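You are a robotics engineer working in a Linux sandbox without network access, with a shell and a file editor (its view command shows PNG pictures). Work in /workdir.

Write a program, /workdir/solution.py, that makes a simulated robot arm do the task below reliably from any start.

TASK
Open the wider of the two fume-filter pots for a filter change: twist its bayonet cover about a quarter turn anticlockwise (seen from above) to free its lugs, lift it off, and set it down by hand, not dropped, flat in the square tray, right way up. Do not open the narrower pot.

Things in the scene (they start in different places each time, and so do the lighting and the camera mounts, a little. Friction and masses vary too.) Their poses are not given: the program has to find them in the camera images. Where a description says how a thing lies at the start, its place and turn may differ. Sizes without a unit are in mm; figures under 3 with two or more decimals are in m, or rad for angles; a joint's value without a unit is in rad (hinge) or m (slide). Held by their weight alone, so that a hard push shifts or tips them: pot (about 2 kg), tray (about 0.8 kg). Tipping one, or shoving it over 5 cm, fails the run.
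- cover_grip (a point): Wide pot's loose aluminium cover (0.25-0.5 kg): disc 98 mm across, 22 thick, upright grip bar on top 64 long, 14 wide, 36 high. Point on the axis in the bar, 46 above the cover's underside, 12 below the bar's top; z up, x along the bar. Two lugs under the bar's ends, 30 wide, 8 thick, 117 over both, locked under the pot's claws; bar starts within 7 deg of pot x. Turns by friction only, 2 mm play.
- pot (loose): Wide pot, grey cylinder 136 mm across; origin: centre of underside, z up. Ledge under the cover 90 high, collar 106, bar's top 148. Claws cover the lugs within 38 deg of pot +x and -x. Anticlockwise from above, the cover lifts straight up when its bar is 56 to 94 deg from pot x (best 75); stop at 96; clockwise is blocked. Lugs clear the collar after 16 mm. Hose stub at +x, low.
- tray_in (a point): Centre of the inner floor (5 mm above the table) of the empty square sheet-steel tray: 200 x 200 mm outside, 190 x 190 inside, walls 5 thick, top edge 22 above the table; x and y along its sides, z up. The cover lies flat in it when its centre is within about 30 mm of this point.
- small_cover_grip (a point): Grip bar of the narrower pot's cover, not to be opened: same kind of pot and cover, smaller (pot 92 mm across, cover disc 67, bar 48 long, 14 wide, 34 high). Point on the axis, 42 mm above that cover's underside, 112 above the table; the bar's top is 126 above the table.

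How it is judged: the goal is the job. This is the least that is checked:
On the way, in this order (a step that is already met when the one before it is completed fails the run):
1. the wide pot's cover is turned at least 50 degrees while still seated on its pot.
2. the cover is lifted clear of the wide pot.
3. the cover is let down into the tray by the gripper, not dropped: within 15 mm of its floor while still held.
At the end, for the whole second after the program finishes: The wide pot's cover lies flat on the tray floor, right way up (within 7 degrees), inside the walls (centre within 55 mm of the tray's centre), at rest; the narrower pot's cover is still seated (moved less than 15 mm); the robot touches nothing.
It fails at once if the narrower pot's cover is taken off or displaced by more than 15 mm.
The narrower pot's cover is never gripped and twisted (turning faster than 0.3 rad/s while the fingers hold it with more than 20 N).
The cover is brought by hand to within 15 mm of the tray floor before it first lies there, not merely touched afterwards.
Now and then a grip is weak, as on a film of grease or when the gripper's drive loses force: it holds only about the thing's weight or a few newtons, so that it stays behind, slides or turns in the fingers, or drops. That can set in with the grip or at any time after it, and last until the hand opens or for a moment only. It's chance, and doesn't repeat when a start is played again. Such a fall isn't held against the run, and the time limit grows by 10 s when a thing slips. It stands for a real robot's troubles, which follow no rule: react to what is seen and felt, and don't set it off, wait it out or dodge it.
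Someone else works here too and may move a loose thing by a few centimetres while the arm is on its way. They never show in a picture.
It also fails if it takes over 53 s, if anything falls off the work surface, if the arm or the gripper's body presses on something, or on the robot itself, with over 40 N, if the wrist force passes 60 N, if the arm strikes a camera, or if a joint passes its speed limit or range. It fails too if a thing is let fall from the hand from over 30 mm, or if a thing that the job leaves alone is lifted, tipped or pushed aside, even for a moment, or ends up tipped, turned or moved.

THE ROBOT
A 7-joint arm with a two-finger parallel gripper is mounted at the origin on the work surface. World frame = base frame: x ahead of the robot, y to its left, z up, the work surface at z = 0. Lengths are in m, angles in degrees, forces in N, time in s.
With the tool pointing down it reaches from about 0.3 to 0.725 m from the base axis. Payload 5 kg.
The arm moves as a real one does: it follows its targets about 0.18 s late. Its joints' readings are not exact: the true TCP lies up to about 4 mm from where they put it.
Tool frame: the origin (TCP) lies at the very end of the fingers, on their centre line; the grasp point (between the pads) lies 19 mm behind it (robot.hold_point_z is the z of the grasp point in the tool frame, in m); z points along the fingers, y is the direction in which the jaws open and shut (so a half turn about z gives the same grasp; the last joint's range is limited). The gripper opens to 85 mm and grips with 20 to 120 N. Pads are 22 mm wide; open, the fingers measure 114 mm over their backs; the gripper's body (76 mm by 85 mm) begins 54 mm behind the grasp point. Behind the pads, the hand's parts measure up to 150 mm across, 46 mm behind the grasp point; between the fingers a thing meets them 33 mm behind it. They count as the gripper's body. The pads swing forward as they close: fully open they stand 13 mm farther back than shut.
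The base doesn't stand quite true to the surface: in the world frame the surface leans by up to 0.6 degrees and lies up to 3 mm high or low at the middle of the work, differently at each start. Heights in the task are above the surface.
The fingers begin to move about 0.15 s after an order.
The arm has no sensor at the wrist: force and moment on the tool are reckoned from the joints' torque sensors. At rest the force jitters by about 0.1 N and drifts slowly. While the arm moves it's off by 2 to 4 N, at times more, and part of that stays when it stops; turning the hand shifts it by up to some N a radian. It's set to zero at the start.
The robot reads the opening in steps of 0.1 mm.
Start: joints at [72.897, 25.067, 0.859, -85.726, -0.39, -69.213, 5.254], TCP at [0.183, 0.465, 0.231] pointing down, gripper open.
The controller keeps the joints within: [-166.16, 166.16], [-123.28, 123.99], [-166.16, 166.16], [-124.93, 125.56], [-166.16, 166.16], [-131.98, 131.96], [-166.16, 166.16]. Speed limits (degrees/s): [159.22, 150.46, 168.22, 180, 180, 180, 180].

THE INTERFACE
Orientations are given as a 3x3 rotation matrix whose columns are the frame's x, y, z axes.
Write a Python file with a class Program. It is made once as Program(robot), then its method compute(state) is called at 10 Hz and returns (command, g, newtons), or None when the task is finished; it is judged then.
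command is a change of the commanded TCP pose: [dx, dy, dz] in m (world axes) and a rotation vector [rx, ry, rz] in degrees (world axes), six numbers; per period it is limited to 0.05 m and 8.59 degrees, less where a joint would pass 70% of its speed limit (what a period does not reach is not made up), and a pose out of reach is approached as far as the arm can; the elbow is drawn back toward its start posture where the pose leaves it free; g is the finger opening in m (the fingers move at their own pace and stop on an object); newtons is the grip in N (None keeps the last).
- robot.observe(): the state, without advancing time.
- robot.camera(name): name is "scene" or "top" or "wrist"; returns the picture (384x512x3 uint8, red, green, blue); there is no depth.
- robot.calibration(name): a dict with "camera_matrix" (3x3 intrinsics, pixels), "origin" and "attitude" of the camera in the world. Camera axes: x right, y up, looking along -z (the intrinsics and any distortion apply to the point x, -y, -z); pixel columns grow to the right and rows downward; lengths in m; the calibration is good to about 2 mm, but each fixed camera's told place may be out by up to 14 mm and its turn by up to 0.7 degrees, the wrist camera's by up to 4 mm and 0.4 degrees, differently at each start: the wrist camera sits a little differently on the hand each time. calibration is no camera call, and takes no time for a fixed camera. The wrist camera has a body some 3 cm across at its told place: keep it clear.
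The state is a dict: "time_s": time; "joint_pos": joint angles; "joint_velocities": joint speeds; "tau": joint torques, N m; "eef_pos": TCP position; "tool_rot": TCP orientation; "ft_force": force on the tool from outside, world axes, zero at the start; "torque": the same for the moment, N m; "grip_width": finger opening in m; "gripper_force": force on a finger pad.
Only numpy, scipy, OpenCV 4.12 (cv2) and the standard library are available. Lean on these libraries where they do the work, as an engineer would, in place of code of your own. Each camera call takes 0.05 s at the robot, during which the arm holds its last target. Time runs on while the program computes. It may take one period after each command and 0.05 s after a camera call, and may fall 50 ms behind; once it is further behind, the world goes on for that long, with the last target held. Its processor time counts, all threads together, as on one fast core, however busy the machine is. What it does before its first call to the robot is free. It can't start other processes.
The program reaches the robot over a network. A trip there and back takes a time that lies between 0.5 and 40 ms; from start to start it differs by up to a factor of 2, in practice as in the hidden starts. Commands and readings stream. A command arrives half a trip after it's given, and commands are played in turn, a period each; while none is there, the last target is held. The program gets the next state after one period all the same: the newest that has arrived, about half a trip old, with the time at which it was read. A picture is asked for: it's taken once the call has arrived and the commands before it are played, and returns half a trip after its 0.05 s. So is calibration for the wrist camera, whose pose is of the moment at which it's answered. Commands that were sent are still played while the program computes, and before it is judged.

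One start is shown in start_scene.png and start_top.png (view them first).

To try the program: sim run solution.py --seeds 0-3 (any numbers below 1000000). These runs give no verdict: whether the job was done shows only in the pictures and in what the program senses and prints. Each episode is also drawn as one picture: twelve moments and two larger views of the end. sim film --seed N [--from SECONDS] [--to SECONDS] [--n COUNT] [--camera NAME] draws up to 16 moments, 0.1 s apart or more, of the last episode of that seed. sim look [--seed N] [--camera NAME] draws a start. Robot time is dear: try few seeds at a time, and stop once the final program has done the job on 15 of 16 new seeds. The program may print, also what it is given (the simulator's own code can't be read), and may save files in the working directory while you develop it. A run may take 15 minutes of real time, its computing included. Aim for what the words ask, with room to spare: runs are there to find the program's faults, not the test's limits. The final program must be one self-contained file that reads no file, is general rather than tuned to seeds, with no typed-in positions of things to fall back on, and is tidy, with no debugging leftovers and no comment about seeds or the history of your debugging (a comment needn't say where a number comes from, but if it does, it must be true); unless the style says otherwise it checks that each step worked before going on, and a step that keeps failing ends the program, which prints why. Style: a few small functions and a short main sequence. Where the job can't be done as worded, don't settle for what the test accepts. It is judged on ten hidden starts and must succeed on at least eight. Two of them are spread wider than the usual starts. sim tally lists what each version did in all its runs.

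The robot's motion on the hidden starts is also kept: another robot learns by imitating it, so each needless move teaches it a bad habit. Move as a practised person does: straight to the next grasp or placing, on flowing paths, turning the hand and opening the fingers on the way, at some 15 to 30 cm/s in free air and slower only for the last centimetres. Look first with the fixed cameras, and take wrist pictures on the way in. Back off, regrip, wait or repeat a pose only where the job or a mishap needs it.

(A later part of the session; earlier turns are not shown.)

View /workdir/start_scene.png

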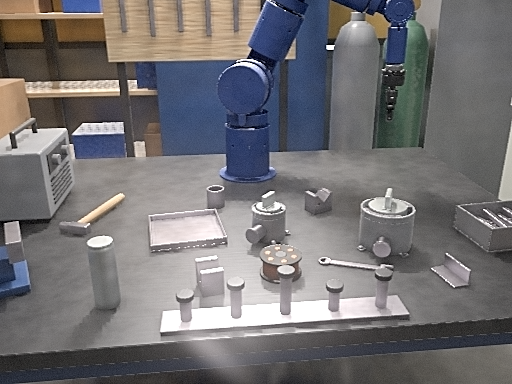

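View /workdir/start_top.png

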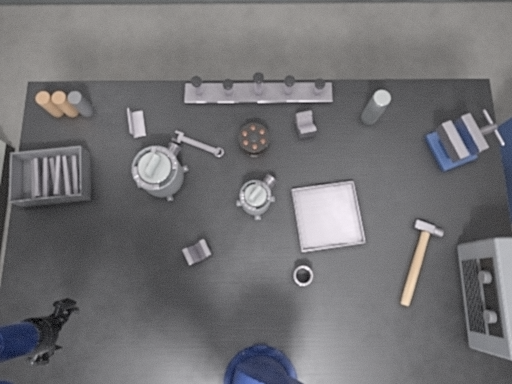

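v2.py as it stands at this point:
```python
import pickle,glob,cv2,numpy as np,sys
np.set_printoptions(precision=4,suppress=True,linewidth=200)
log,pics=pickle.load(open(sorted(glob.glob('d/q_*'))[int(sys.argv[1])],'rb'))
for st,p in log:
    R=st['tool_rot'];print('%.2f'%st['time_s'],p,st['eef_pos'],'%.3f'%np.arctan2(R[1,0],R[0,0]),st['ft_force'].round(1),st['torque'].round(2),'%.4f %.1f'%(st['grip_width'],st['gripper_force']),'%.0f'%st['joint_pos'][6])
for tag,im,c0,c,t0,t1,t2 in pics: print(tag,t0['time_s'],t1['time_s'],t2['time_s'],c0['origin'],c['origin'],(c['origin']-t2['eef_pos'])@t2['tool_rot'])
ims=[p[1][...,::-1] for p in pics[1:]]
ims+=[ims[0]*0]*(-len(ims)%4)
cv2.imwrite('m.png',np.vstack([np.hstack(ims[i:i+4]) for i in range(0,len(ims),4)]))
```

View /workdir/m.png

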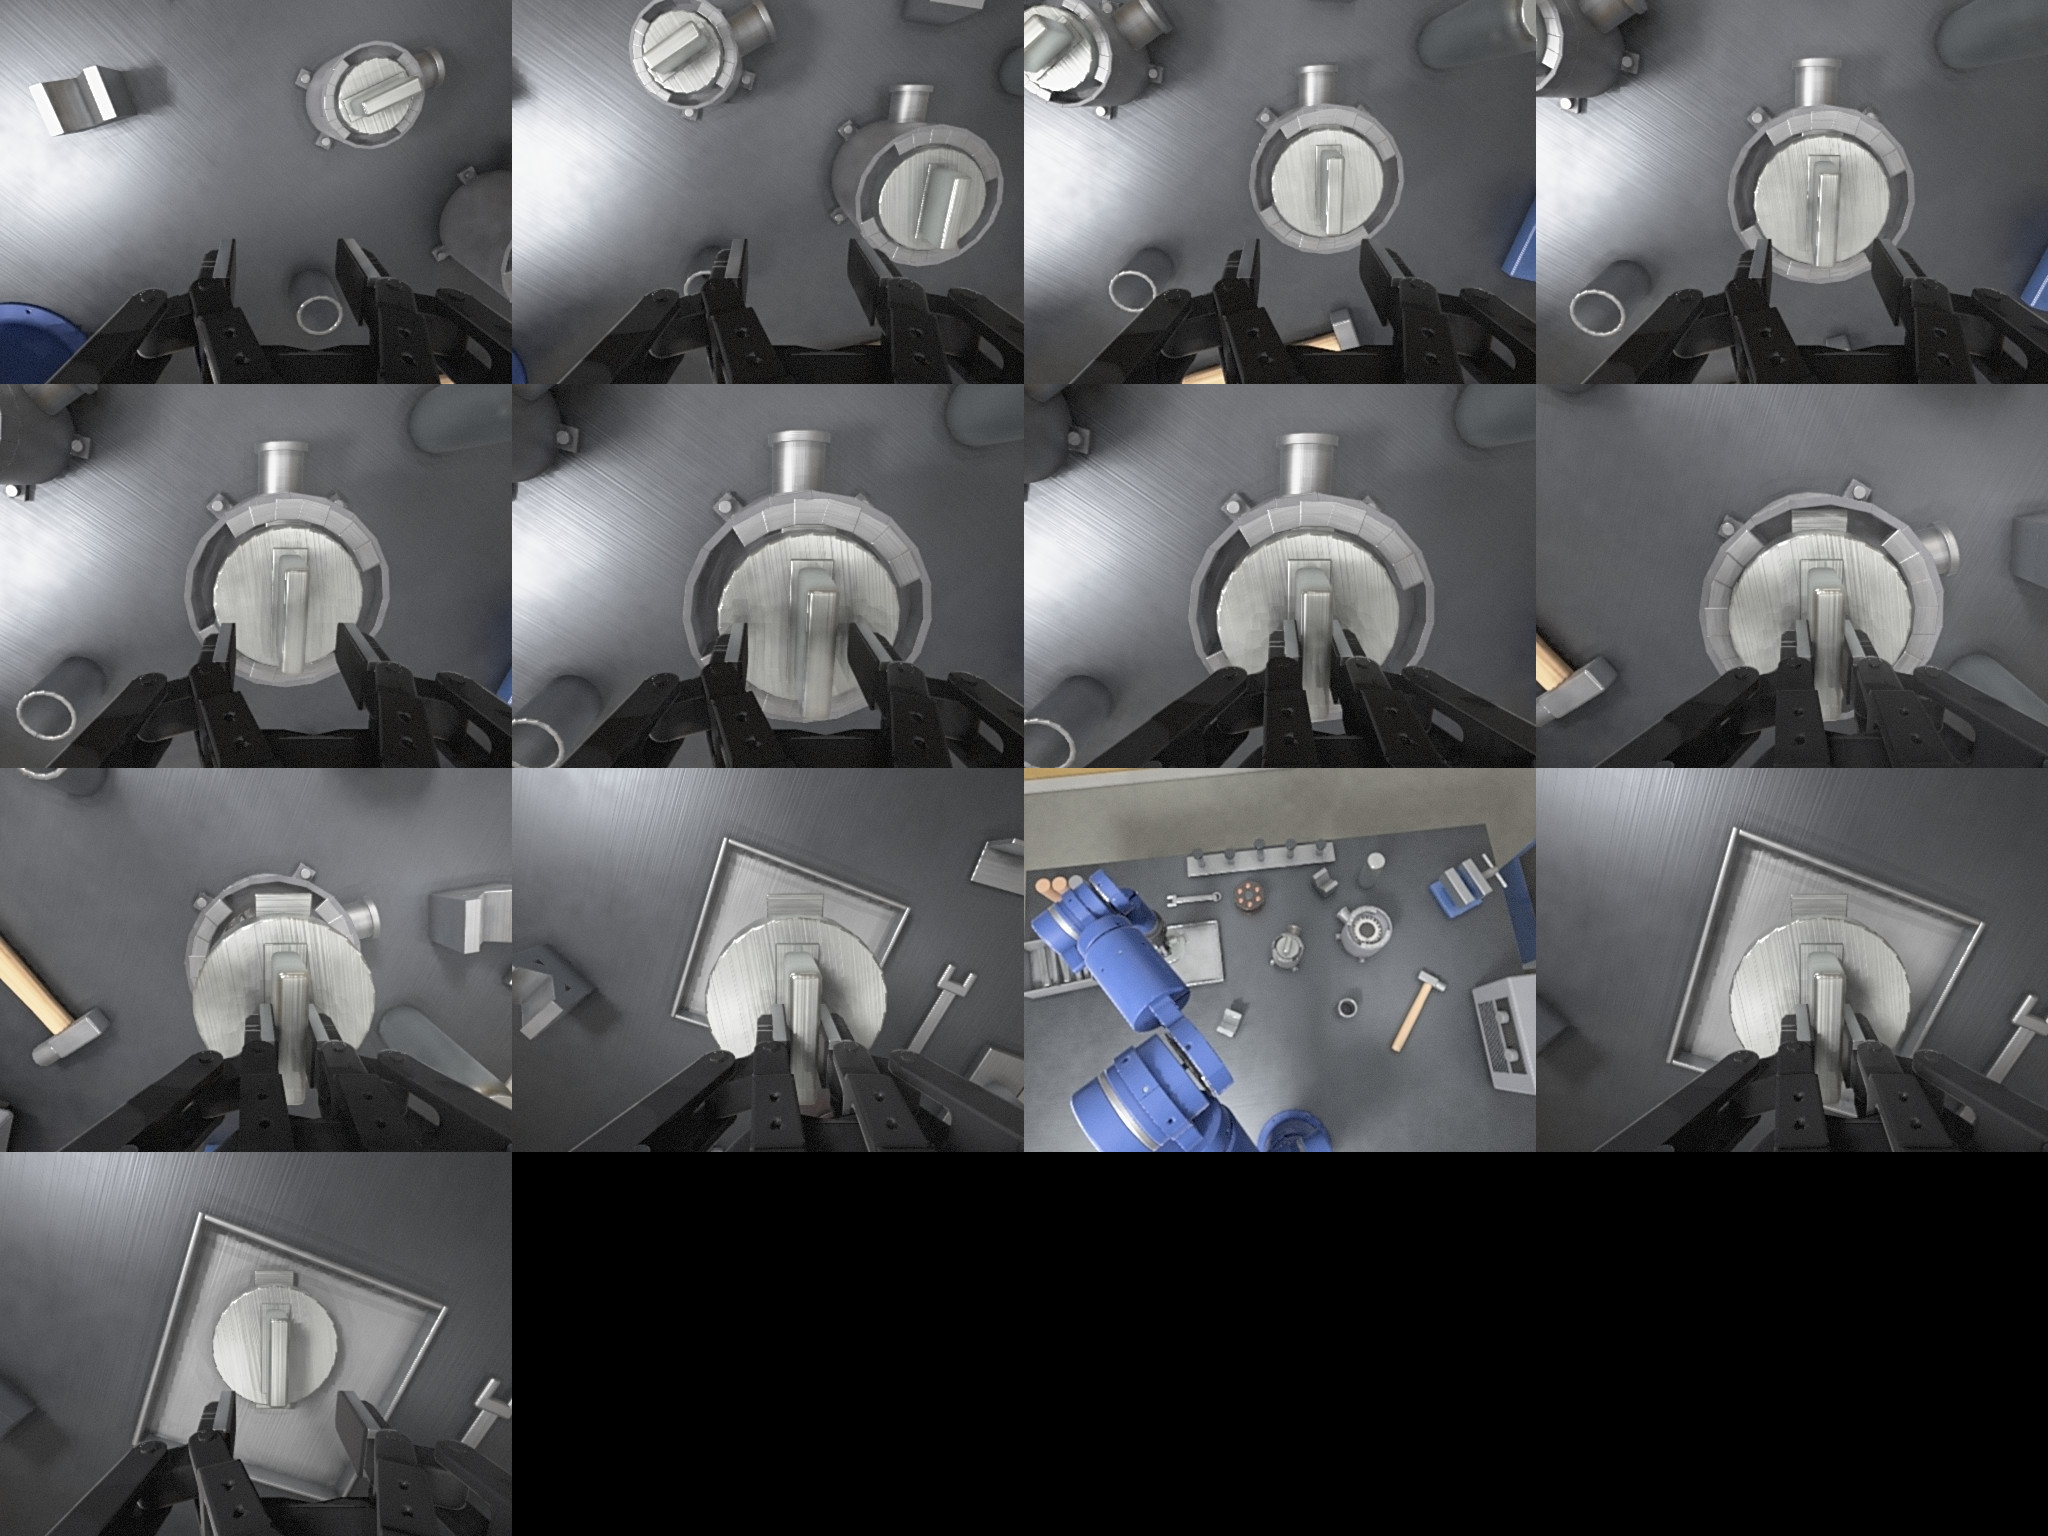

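```bash
cd /workdir; python3 v2.py 1 | awk 'NR>55' | cut -c1-170
```

View /workdir/m.png

```text
6.18 [ 0.5078  0.0493  0.142  -0.6021] [0.5095 0.0501 0.1561] -0.596 [ 3.6 -6.2 -0.9] [-1.08 -0.57 -0.33] 0.0500 0.0 42
6.28 [ 0.5071  0.0489  0.1333 -0.6063] [0.5098 0.0502 0.1525] -0.599 [ 3.4 -6.4 -1.1] [-1.15 -0.57 -0.36] 0.0500 0.0 42
6.38 [ 0.5067  0.0486  0.1267 -0.6096] [0.5094 0.0499 0.1453] -0.603 [ 4.  -6.4  0.5] [-1.07 -0.69 -0.37] 0.0500 0.0 42
6.48 [ 0.5065  0.0485  0.124  -0.6109] [0.5079 0.0493 0.1355] -0.607 [ 3.1 -6.3  0.4] [-1.06 -0.55 -0.34] 0.0500 0.0 42
6.58 [ 0.5065  0.0485  0.124  -0.6109] [0.5063 0.0489 0.1277] -0.610 [ 2.7 -5.9 -0.5] [-1.01 -0.45 -0.31] 0.0500 0.0 43
6.68 [ 0.5065  0.0485  0.124  -0.6109] [0.506  0.0486 0.1247] -0.610 [ 2.7 -5.7 -0.4] [-0.96 -0.45 -0.28] 0.0500 0.0 43
6.78 [ 0.5065  0.0485  0.124  -0.6109] [0.5065 0.0488 0.1241] -0.611 [ 2.3 -5.5 -0.2] [-0.97 -0.4  -0.28] 0.0500 0.0 43
6.88 [ 0.5065  0.0485  0.124  -0.6109] [0.5064 0.0487 0.1236] -0.611 [ 2.3 -5.2 -0.5] [-0.9  -0.38 -0.26] 0.0500 0.0 43
6.98 [ 0.5065  0.0485  0.124  -0.6109] [0.5062 0.0487 0.1231] -0.611 [ 2.  -5.3 -0.2] [-0.9  -0.33 -0.25] 0.0500 0.0 43
7.17 [ 0.5065  0.0485  0.124  -0.6109] [0.5059 0.0487 0.1224] -0.611 [ 2.  -5.1 -0.3] [-0.89 -0.35 -0.26] 0.0500 0.0 43
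7.28 [ 0.5065  0.0485  0.124  -0.6109] [0.5058 0.0486 0.1224] -0.611 [ 2.6 -5.1 -0.8] [-0.9  -0.42 -0.27] 0.0465 0.0 43
7.38 [ 0.5065  0.0485  0.124  -0.6109] [0.5061 0.0486 0.1231] -0.611 [ 2.6 -5.7 -0.7] [-1.   -0.37 -0.28] 0.0318 0.0 43
7.47 [ 0.5065  0.0485  0.124  -0.6109] [0.5066 0.0489 0.124 ] -0.611 [ 6.5 -2.2 -2.7] [-0.63 -0.87 -0.31] 0.0168 1.0 43
7.58 [ 0.5065  0.0485  0.124  -0.6109] [0.5067 0.0489 0.1244] -0.611 [ 3.2 -5.4 -5.5] [-0.98 -0.5  -0.32] 0.0131 59.9 43
7.67 [ 0.5065  0.0485  0.124  -0.6109] [0.5065 0.0489 0.1243] -0.611 [ 4.  -5.1 -2.4] [-0.77 -0.75 -0.32] 0.0131 60.3 44
7.78 [ 0.5065  0.0485  0.124  -0.6109] [0.5065 0.0489 0.1243] -0.611 [ 3.9 -5.1 -4. ] [-0.84 -0.67 -0.31] 0.0131 60.1 44
7.88 [ 0.5065  0.0485  0.124  -0.6109] [0.5064 0.0488 0.1244] -0.611 [ 4.1 -5.3 -4.5] [-0.91 -0.7  -0.32] 0.0131 60.1 44
7.97 [ 0.5065  0.0485  0.124  -0.6109] [0.5063 0.0488 0.1244] -0.611 [ 3.9 -5.6 -5. ] [-0.96 -0.64 -0.34] 0.0131 60.0 44
8.07 [ 0.5065  0.0485  0.124  -0.6109] [0.5063 0.0487 0.1244] -0.611 [ 4.2 -5.3 -5.3] [-0.95 -0.64 -0.31] 0.0131 59.9 44
8.27 [ 0.5065  0.0485  0.124  -0.5962] [0.5069 0.0489 0.1245] -0.611 [ 3.6 -5.5 -5.2] [-1.   -0.57 -0.32] 0.0131 59.9 44
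8.37 [ 0.5065  0.0485  0.124  -0.5546] [0.5068 0.0487 0.1245] -0.607 [ 3.7 -6.1 -5.1] [-1.05 -0.61 -0.36] 0.0131 59.9 44
8.47 [ 0.5065  0.0485  0.124  -0.4901] [0.5066 0.0485 0.1244] -0.581 [ 3.6 -6.  -4.9] [-1.03 -0.59 -0.34] 0.0131 59.9 42
8.57 [ 0.5065  0.0485  0.124  -0.4063] [0.5062 0.0486 0.1244] -0.535 [ 3.8 -5.4 -3.7] [-0.92 -0.64 -0.32] 0.0131 59.9 40
8.67 [ 0.5065  0.0485  0.124  -0.3073] [0.5066 0.0488 0.1244] -0.469 [ 2.5 -5.7 -5.1] [-0.99 -0.38 -0.28] 0.0131 59.9 37
8.77 [ 0.5065  0.0485  0.124  -0.1967] [0.5065 0.0488 0.1244] -0.385 [ 3.9 -5.5 -5.5] [-0.98 -0.59 -0.32] 0.0131 59.9 33
8.87 [ 0.5065  0.0485  0.124  -0.0784] [0.5065 0.0488 0.1244] -0.286 [ 3.4 -4.5 -4.7] [-0.78 -0.54 -0.27] 0.0131 59.9 28
8.97 [0.5065 0.0485 0.124  0.0436] [0.5065 0.0488 0.1244] -0.177 [ 2.5 -5.7 -4.6] [-0.98 -0.42 -0.24] 0.0131 59.9 22
9.07 [0.5065 0.0485 0.124  0.1657] [0.5065 0.0489 0.1245] -0.060 [ 1.9 -5.7 -4.8] [-0.99 -0.29 -0.17] 0.0131 59.8 16
9.17 [0.5065 0.0485 0.124  0.284 ] [0.5065 0.0489 0.1245] 0.060 [ 3.2 -3.  -4.7] [-0.56 -0.54 -0.17] 0.0131 59.9 10
9.27 [0.5065 0.0485 0.124  0.3945] [0.5066 0.0489 0.1245] 0.180 [ 2.6 -2.3 -2.9] [-0.35 -0.4  -0.13] 0.0131 59.9 4
9.37 [0.5065 0.0485 0.124  0.4936] [0.5066 0.0489 0.1245] 0.295 [ 4.3 -1.4 -5.5] [-0.29 -0.7  -0.2 ] 0.0131 59.9 -2
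9.47 [0.5065 0.0485 0.124  0.5773] [0.5067 0.0485 0.1246] 0.402 [ 3.7 -5.4 -5.7] [-1.13 -0.66 -0.15] 0.0131 59.9 -7
9.57 [0.5065 0.0485 0.124  0.6419] [0.5068 0.0481 0.1247] 0.496 [ 3.  -6.  -5.1] [-1.28 -0.55 -0.13] 0.0131 59.9 -12
9.67 [0.5065 0.0485 0.124  0.6834] [0.5068 0.048  0.1248] 0.575 [ 1.9 -6.7 -4.3] [-1.32 -0.4  -0.05] 0.0131 59.9 -16
9.77 [0.5065 0.0485 0.124  0.6981] [0.5069 0.0481 0.1248] 0.634 [ 2.1 -6.1 -4.7] [-1.27 -0.42 -0.06] 0.0131 59.9 -20
9.87 [0.5065 0.0485 0.124  0.6981] [0.5069 0.0482 0.1248] 0.671 [ 2.9 -5.4 -4.5] [-1.1  -0.54 -0.09] 0.0131 59.9 -22
9.97 [0.5065 0.0485 0.124  0.6981] [0.5069 0.0482 0.1248] 0.690 [ 2.5 -6.6 -3.5] [-1.24 -0.46 -0.06] 0.0131 59.9 -23
10.07 [0.5065 0.0485 0.124  0.6981] [0.5065 0.0483 0.1248] 0.699 [ 3.7 -6.1 -3.6] [-1.2  -0.69 -0.06] 0.0131 59.9 -23
10.17 [0.5065 0.0485 0.124  0.6981] [0.5052 0.0481 0.1251] 0.699 [ 3.  -2.7 -4.1] [-0.54 -0.59 -0.11] 0.0131 59.8 -24
10.36 [0.5065 0.0485 0.126  0.6981] [0.5073 0.0488 0.1271] 0.699 [ 1.5 -4.5 -2.9] [-0.86 -0.19 -0.06] 0.0131 60.0 -24
10.46 [0.5065 0.0485 0.1313 0.6981] [0.5076 0.049  0.1266] 0.700 [ 0.4 -5.3 -3.9] [-1.05 -0.01 -0.04] 0.0131 60.0 -24
10.56 [0.5065 0.0485 0.1391 0.6981] [0.5083 0.0493 0.1278] 0.699 [ 1.5 -2.2 -4.6] [-0.45 -0.24 -0.04] 0.0131 59.8 -25
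10.66 [0.5065 0.0485 0.1486 0.6981] [0.5066 0.0494 0.1305] 0.698 [ 3.  -2.8 -5.3] [-0.58 -0.51 -0.1 ] 0.0131 59.8 -25
10.76 [0.5065 0.0485 0.159  0.6981] [0.5059 0.0491 0.1371] 0.699 [ 1.5 -1.9 -5.1] [-0.37 -0.33 -0.03] 0.0131 59.8 -25
10.86 [0.5065 0.0485 0.1694 0.6981] [0.5062 0.0491 0.1483] 0.698 [ 1.   0.3 -4.2] [ 0.05 -0.16 -0.04] 0.0131 59.8 -25
10.96 [0.5065 0.0485 0.1789 0.6981] [0.5071 0.0492 0.1608] 0.698 [ 2.   0.  -6.2] [-0.12 -0.36 -0.09] 0.0131 59.9 -26
11.06 [0.5065 0.0485 0.1867 0.6981] [0.5075 0.0491 0.1719] 0.698 [ 1.8 -1.1 -5.1] [-0.22 -0.28 -0.05] 0.0131 59.9 -26
11.16 [0.5065 0.0485 0.192  0.6981] [0.5074 0.049  0.1808] 0.698 [ 0.4 -0.8 -6.5] [-0.28 -0.13 -0.02] 0.0131 59.9 -26
11.26 [0.5065 0.0485 0.194  0.6981] [0.5072 0.0489 0.1876] 0.698 [-0.1 -1.4 -5.9] [-0.32 -0.02  0.02] 0.0131 59.9 -26
11.36 [0.5065 0.0485 0.194  0.6981] [0.5072 0.0489 0.192 ] 0.698 [-0.4 -0.6 -6.3] [-0.24  0.02  0.02] 0.0131 59.9 -26
11.46 [0.5065 0.0485 0.194  0.6981] [0.5069 0.0489 0.1938] 0.698 [ 0.7 -0.8 -6.4] [-0.24 -0.12 -0.01] 0.0131 59.9 -26
11.56 [0.5065 0.0485 0.194  0.6981] [0.5066 0.0488 0.1944] 0.698 [ 0.4 -0.4 -6.3] [-0.17 -0.1  -0.02] 0.0131 59.9 -26
11.66 [0.5065 0.0485 0.194  0.6981] [0.5067 0.0488 0.1951] 0.698 [ 0.5 -0.4 -6. ] [-0.15 -0.11 -0.01] 0.0131 59.9 -27
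11.85 [0.5068 0.0511 0.194  0.6981] [0.507  0.0488 0.196 ] 0.698 [ 1.1 -0.7 -6.2] [-0.23 -0.23 -0.05] 0.0131 59.9 -27
11.95 [0.5077 0.0585 0.194  0.6981] [0.5072 0.0497 0.1964] 0.699 [ 2.1 -0.9 -6.4] [-0.23 -0.37 -0.1 ] 0.0131 59.9 -27
12.05 [0.509  0.0701 0.194  0.6981] [0.5079 0.0533 0.1973] 0.698 [ 1.2 -2.  -6.1] [-0.42 -0.25 -0.03] 0.0131 59.9 -26
12.15 [0.5108 0.0855 0.194  0.6981] [0.5089 0.0613 0.1969] 0.697 [ 2.6 -1.8 -5.2] [-0.36 -0.46 -0.08] 0.0131 59.9 -25
12.25 [0.513  0.104  0.194  0.6981] [0.5099 0.0732 0.1958] 0.694 [ 0.6 -0.4 -4.5] [-0.09 -0.09 -0.02] 0.0131 59.9 -24
12.35 [0.5155 0.1253 0.194  0.6981] [0.5112 0.0881 0.195 ] 0.691 [ 0.5 -0.3 -3.5] [-0.   -0.03 -0.02] 0.0131 59.9 -22
12.45 [0.5182 0.1487 0.194  0.6981] [0.5133 0.1056 0.195 ] 0.688 [ 1.5 -1.4 -5.4] [-0.27 -0.29 -0.07] 0.0131 59.9 -20
12.55 [0.5211 0.1736 0.194  0.6981] [0.516  0.1271 0.1952] 0.689 [ 2.2 -1.  -4.2] [-0.17 -0.34 -0.09] 0.0131 59.9 -18
12.65 [0.5241 0.1997 0.194  0.6981] [0.5188 0.151  0.1953] 0.690 [ 2.  -0.9 -4.9] [-0.19 -0.34 -0.07] 0.0131 59.9 -15
12.75 [0.5272 0.2263 0.194  0.6981] [0.5218 0.176  0.1954] 0.691 [ 1.3 -0.1 -3.7] [-0.   -0.22 -0.05] 0.0131 59.9 -13
12.85 [0.5304 0.2528 0.194  0.6981] [0.5249 0.2019 0.1954] 0.691 [ 1.5 -1.4 -4. ] [-0.24 -0.26 -0.05] 0.0131 59.9 -10
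12.95 [0.5334 0.2789 0.194  0.6981] [0.528  0.2284 0.1954] 0.692 [ 2.  -2.5 -4.6] [-0.47 -0.35 -0.05] 0.0131 59.9 -8
13.05 [0.5363 0.3038 0.194  0.6981] [0.5311 0.2549 0.1954] 0.693 [ 2.5 -1.  -4.6] [-0.22 -0.43 -0.11] 0.0131 59.9 -5
13.15 [0.539  0.3272 0.194  0.6981] [0.5341 0.2808 0.1954] 0.694 [ 2.3 -0.7 -5.2] [-0.17 -0.38 -0.08] 0.0131 59.9 -3
13.25 [0.5415 0.3485 0.194  0.6981] [0.5369 0.3056 0.1953] 0.694 [ 0.3 -1.6 -6.2] [-0.4  -0.08  0.02] 0.0131 59.9 -1
13.35 [0.5437 0.367  0.194  0.6981] [0.5395 0.3287 0.1952] 0.695 [ 0.5 -0.8 -4. ] [-0.17 -0.06  0.02] 0.0131 59.9 1
13.45 [0.5455 0.3824 0.194  0.6981] [0.5417 0.3497 0.195 ] 0.696 [-0.1  0.5 -4.4] [0.01 0.   0.  ] 0.0131 59.9 3
13.55 [0.5468 0.394  0.194  0.6981] [0.5436 0.368  0.1947] 0.697 [ 1.4  0.1 -5.3] [-0.08 -0.26 -0.06] 0.0131 59.9 4
13.65 [0.5477 0.4014 0.194  0.6981] [0.5451 0.3831 0.1943] 0.697 [ 1.3 -2.4 -6.1] [-0.58 -0.25  0.01] 0.0131 59.9 5
13.75 [0.548  0.404  0.194  0.6981] [0.5461 0.3944 0.1938] 0.698 [ 3.3 -0.7 -5.3] [-0.23 -0.59 -0.12] 0.0131 59.9 6
13.85 [0.548  0.404  0.194  0.6981] [0.5467 0.4011 0.1933] 0.698 [ 1.8 -0.1 -4.1] [-0.06 -0.29 -0.07] 0.0131 59.9 6
13.95 [0.548  0.404  0.194  0.6981] [0.5471 0.4035 0.1933] 0.698 [ 0.3  0.2 -4.4] [-0.02 -0.06 -0.01] 0.0131 59.9 6
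14.05 [0.548  0.404  0.194  0.6981] [0.5475 0.4036 0.1941] 0.698 [ 0.7  0.3 -4.5] [ 0.02 -0.15 -0.05] 0.0131 59.9 6
14.15 [0.548  0.404  0.194  0.6981] [0.5479 0.4037 0.1948] 0.697 [ 0.5  0.5 -4.5] [ 0.02 -0.09 -0.04] 0.0131 59.9 6
14.41 [0.548  0.404  0.1904 0.6981] [0.5486 0.4041 0.1955] 0.697 [ 0.5 -0.2 -4. ] [-0.06 -0.11 -0.01] 0.0131 59.9 6
14.51 [0.548  0.404  0.1809 0.6981] [0.548  0.4045 0.1945] 0.698 [ 0.6 -0.2 -3.8] [-0.08 -0.09 -0.01] 0.0131 59.9 6
14.61 [0.548  0.404  0.1674 0.6981] [0.5486 0.4066 0.1907] 0.700 [ 1.6 -0.7 -3.3] [-0.18 -0.26 -0.03] 0.0131 59.9 6
14.71 [0.548  0.404  0.152  0.6981] [0.5483 0.4069 0.1797] 0.700 [ 0.5  0.2 -4.4] [-0.04 -0.06 -0.03] 0.0131 59.9 6
14.81 [0.548  0.404  0.1366 0.6981] [0.548  0.4045 0.1652] 0.699 [ 1.8 -0.9 -3.1] [-0.11 -0.27 -0.07] 0.0131 59.9 6
14.91 [0.548  0.404  0.1231 0.6981] [0.5482 0.4038 0.1503] 0.699 [ 2.  -1.6 -4.7] [-0.32 -0.36 -0.04] 0.0131 59.9 6
15.01 [0.548  0.404  0.1136 0.6981] [0.5478 0.404  0.1356] 0.700 [ 1.1  0.1 -4.4] [ 0.01 -0.21 -0.05] 0.0131 59.9 6
15.11 [0.548  0.404  0.11   0.6981] [0.5475 0.4041 0.1229] 0.700 [ 0.6 -1.  -4. ] [-0.17 -0.05  0.01] 0.0131 59.9 6
15.21 [0.548  0.404  0.11   0.6981] [0.5473 0.4037 0.1145] 0.700 [ 0.7 -1.6 -3.7] [-0.22 -0.09 -0.01] 0.0131 59.9 6
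15.31 [0.548  0.404  0.11   0.6981] [0.5477 0.4038 0.1113] 0.699 [ 1.5 -1.8 -4.2] [-0.33 -0.26 -0.04] 0.0131 59.9 6
15.41 [0.548  0.404  0.11   0.6981] [0.5482 0.4044 0.1111] 0.698 [ 1.1 -1.8 -4.4] [-0.33 -0.17  0.  ] 0.0131 59.9 6
15.51 [0.548  0.404  0.11   0.6981] [0.5483 0.4046 0.1111] 0.698 [ 0.8 -1.8 -4.4] [-0.35 -0.15 -0.01] 0.0131 59.9 6
15.69 [0.548  0.404  0.1076 0.6981] [0.5484 0.4044 0.1111] 0.697 [ 1.3 -1.8 -4.5] [-0.32 -0.23 -0.03] 0.0131 59.9 6
15.79 [0.548  0.404  0.1014 0.6981] [0.5488 0.4048 0.1107] 0.697 [ 1.5 -1.1 -4.4] [-0.25 -0.22 -0.04] 0.0131 59.9 6
15.89 [0.548  0.404  0.0926 0.6981] [0.5488 0.4049 0.1071] 0.697 [ 0.6 -0.4 -3.8] [-0.11 -0.08 -0.02] 0.0131 59.9 6
15.99 [0.548  0.404  0.0825 0.6981] [0.5485 0.4046 0.1001] 0.697 [ 0.8  0.3 -4.1] [ 0.04 -0.13 -0.05] 0.0131 59.9 6
16.09 [0.548  0.404  0.0724 0.6981] [0.5482 0.4043 0.0908] 0.698 [ 1.2  0.7 -4.3] [ 0.09 -0.21 -0.08] 0.0131 59.9 6
16.19 [0.548  0.404  0.0636 0.6981] [0.548  0.4041 0.0807] 0.698 [ 2.5 -0.9 -4.9] [-0.23 -0.39 -0.1 ] 0.0131 59.9 6
16.29 [0.548  0.404  0.0574 0.6981] [0.5478 0.404  0.071 ] 0.698 [ 0.8 -0.4 -4.1] [-0.07 -0.13 -0.04] 0.0131 59.9 6
16.39 [0.548  0.404  0.055  0.6981] [0.5477 0.4039 0.0629] 0.699 [ 0.3 -0.9 -4.5] [-0.16 -0.04 -0.  ] 0.0131 59.9 6
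16.49 [0.548  0.404  0.0535 0.6981] [0.5476 0.4039 0.0577] 0.699 [ 2.1 -0.3 -5.5] [-0.08 -0.36 -0.09] 0.0131 59.9 6
16.59 [0.548  0.404  0.052  0.6981] [0.5479 0.4042 0.0554] 0.699 [ 2.2 -0.2 -5.1] [-0.07 -0.38 -0.11] 0.0131 59.9 6
16.69 [0.548  0.404  0.0505 0.6981] [0.5483 0.4045 0.0543] 0.698 [ 1.4  0.2 -5.1] [-0.04 -0.27 -0.08] 0.0131 59.9 6
16.79 [0.548  0.404  0.049  0.6981] [0.5485 0.4045 0.053 ] 0.698 [ 1.7 -0.1 -6. ] [-0.08 -0.32 -0.07] 0.0131 59.9 6
16.89 [0.548  0.404  0.0475 0.6981] [0.5484 0.4045 0.0513] 0.698 [ 2.4 -0.6 -4.9] [-0.13 -0.41 -0.09] 0.0131 59.9 6
16.99 [0.548  0.404  0.046  0.6981] [0.5482 0.4044 0.0495] 0.698 [ 2.3 -1.4 -5. ] [-0.28 -0.41 -0.08] 0.0131 59.9 6
17.09 [0.548  0.404  0.0445 0.6981] [0.5482 0.4043 0.0478] 0.697 [ 2.2 -0.5 -3.7] [-0.09 -0.36 -0.09] 0.0131 59.9 6
17.19 [0.548  0.404  0.043  0.6981] [0.5482 0.4043 0.0463] 0.698 [ 2.  -0.4 -4.4] [-0.1  -0.34 -0.08] 0.0131 59.9 6
17.29 [0.548  0.404  0.0415 0.6981] [0.5482 0.4043 0.0448] 0.698 [ 2.1 -1.3 -4.7] [-0.21 -0.36 -0.07] 0.0131 59.9 6
17.39 [0.548  0.404  0.04   0.6981] [0.5482 0.4043 0.0433] 0.698 [ 2.3 -1.9 -4.6] [-0.33 -0.36 -0.06] 0.0131 59.9 6
17.49 [0.548  0.404  0.0385 0.6981] [0.5482 0.4043 0.0418] 0.698 [ 0.9 -3.4 -2.5] [-0.54 -0.28 -0.  ] 0.0131 60.2 6
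17.59 [0.548  0.404  0.037  0.6981] [0.5483 0.4043 0.0416] 0.698 [-7.3 -3.3 33.5] [-0.38  1.05  0.01] 0.0131 65.7 6
17.69 [0.548  0.404  0.037  0.6981] [0.5491 0.4046 0.0416] 0.698 [-6.7 -4.3 34. ] [-0.61  1.12  0.05] 0.0131 65.7 6
17.79 [0.548  0.404  0.037  0.6981] [0.5492 0.4048 0.0407] 0.698 [-0.3 -2.7 -3.5] [-0.43 -0.07  0.01] 0.0166 0.0 6
17.89 [0.548  0.404  0.037  0.6981] [0.5486 0.4047 0.0386] 0.698 [ 1.2 -1.  -2.1] [-0.27 -0.28 -0.06] 0.0314 0.0 6
17.99 [0.548  0.404  0.037  0.6981] [0.5481 0.4042 0.0373] 0.698 [ 1.8 -1.1 -0.4] [-0.22 -0.32 -0.06] 0.0462 0.0 6
18.09 [0.548  0.404  0.037  0.6981] [0.5481 0.404  0.0371] 0.698 [ 2.1 -1.1 -0.1] [-0.19 -0.39 -0.08] 0.0500 0.0 6
18.19 [0.548  0.404  0.037  0.6981] [0.5482 0.4038 0.0371] 0.697 [ 2.1 -1.  -0.4] [-0.2  -0.39 -0.07] 0.0500 0.0 6
18.29 [0.548  0.404  0.037  0.6981] [0.5481 0.4038 0.0371] 0.698 [ 2.5 -1.2 -0.7] [-0.25 -0.43 -0.07] 0.0500 0.0 6
18.39 [0.548  0.404  0.0404 0.6981] [0.5477 0.4042 0.0371] 0.698 [ 2.2 -1.9 -0.6] [-0.34 -0.4  -0.08] 0.0500 0.0 6
18.49 [0.548  0.404  0.0495 0.6981] [0.5475 0.4044 0.0371] 0.698 [ 2.5 -1.8 -0.2] [-0.32 -0.44 -0.08] 0.0500 0.0 6
18.59 [0.548  0.404  0.0623 0.6981] [0.5463 0.4036 0.0374] 0.699 [ 2.7 -1.4 -1.1] [-0.29 -0.47 -0.08] 0.0500 0.0 6
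18.69 [0.548  0.404  0.077  0.6981] [0.5446 0.4013 0.0447] 0.699 [ 0.6 -0.7 -2.4] [-0.15 -0.18 -0.03] 0.0500 0.0 6
18.79 [0.548  0.404  0.0917 0.6981] [0.5474 0.4016 0.0613] 0.697 [ 1.7  0.1 -1.7] [-0.03 -0.31 -0.07] 0.0500 0.0 6
18.89 [0.548  0.404  0.1045 0.6981] [0.5499 0.4018 0.0801] 0.696 [ 3.8 -2.6 -0.5] [-0.48 -0.63 -0.1 ] 0.0500 0.0 6
18.99 [0.548  0.404  0.1136 0.6981] [0.5496 0.4036 0.0956] 0.698 [ 1.9 -1.6 -1.7] [-0.34 -0.35 -0.04] 0.0500 0.0 5
19.09 [0.548  0.404  0.117  0.6981] [0.5482 0.4059 0.1069] 0.700 [ 2.8 -1.3 -0.7] [-0.26 -0.53 -0.11] 0.0500 0.0 5
19.19 [0.548  0.404  0.117  0.6981] [0.5475 0.4068 0.1138] 0.702 [ 0.7  0.8 -1.2] [ 0.02 -0.17 -0.05] 0.0500 0.0 5
19.29 [0.548  0.404  0.117  0.6981] [0.5476 0.4058 0.1164] 0.700 [ 1.5  0.5 -1.6] [ 0.05 -0.3  -0.08] 0.0500 0.0 5
19.39 [0.548  0.404  0.117  0.6981] [0.5478 0.4045 0.1167] 0.699 [ 0.9  0.  -1.9] [-0.1  -0.19 -0.04] 0.0500 0.0 5
top 0.0 0.0583 0.0583 [ 0.2788 -0.0123  1.2386] [ 0.2788 -0.0123  1.2386] [-0.4106  0.264  -1.0073]
mv 1.925 2.0083 2.0167 [0.4794 0.2006 0.3772] [0.4941 0.1773 0.3771] [ 0.0736 -0.0182 -0.1429]
mv 2.4167 2.4917 2.5083 [0.5466 0.0878 0.3777] [0.5556 0.0693 0.3777] [ 0.0736 -0.0182 -0.1429]
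hover 3.4083 3.4833 3.5 [0.5883 0.0183 0.3729] [0.5874 0.0177 0.3735] [ 0.0736 -0.0182 -0.1429]
hover 4.6 4.6833 4.6917 [0.5785 0.0247 0.3263] [0.5784 0.0248 0.3264] [ 0.0736 -0.0182 -0.1429]
hover 5.7917 5.8667 5.8833 [0.5803 0.0242 0.301 ] [0.5802 0.0242 0.3005] [ 0.0736 -0.0182 -0.1429]
at 6.9833 7.0583 7.075 [0.5773 0.0215 0.2658] [0.5772 0.0215 0.2654] [ 0.0736 -0.0182 -0.1429]
grip 8.075 8.1583 8.1667 [0.5771 0.0214 0.2672] [0.5775 0.0215 0.2673] [ 0.0736 -0.0182 -0.1429]
twisted 10.1667 10.2417 10.2583 [0.5499 0.1094 0.2681] [0.5504 0.1095 0.2692] [ 0.0736 -0.0182 -0.1429]
lifted 11.6583 11.7333 11.75 [0.5512 0.11   0.3381] [0.5513 0.11   0.3386] [ 0.0736 -0.0182 -0.1429]
tray 14.15 14.2333 14.2417 [0.5928 0.465  0.3377] [0.593  0.4651 0.3382] [ 0.0736 -0.0182 -0.1429]
top 14.2417 14.3083 14.3083 [ 0.2788 -0.0123  1.2386] [ 0.2788 -0.0123  1.2386] [-0.4729  0.1461 -1.0437]
tray 15.5083 15.5833 15.5917 [0.593  0.4657 0.254 ] [0.593  0.4656 0.254 ] [ 0.0736 -0.0182 -0.1429]
end 19.3917 19.475 19.4833 [0.5925 0.4657 0.2595] [0.5927 0.4653 0.2596] [ 0.0736 -0.0182 -0.1429]
```

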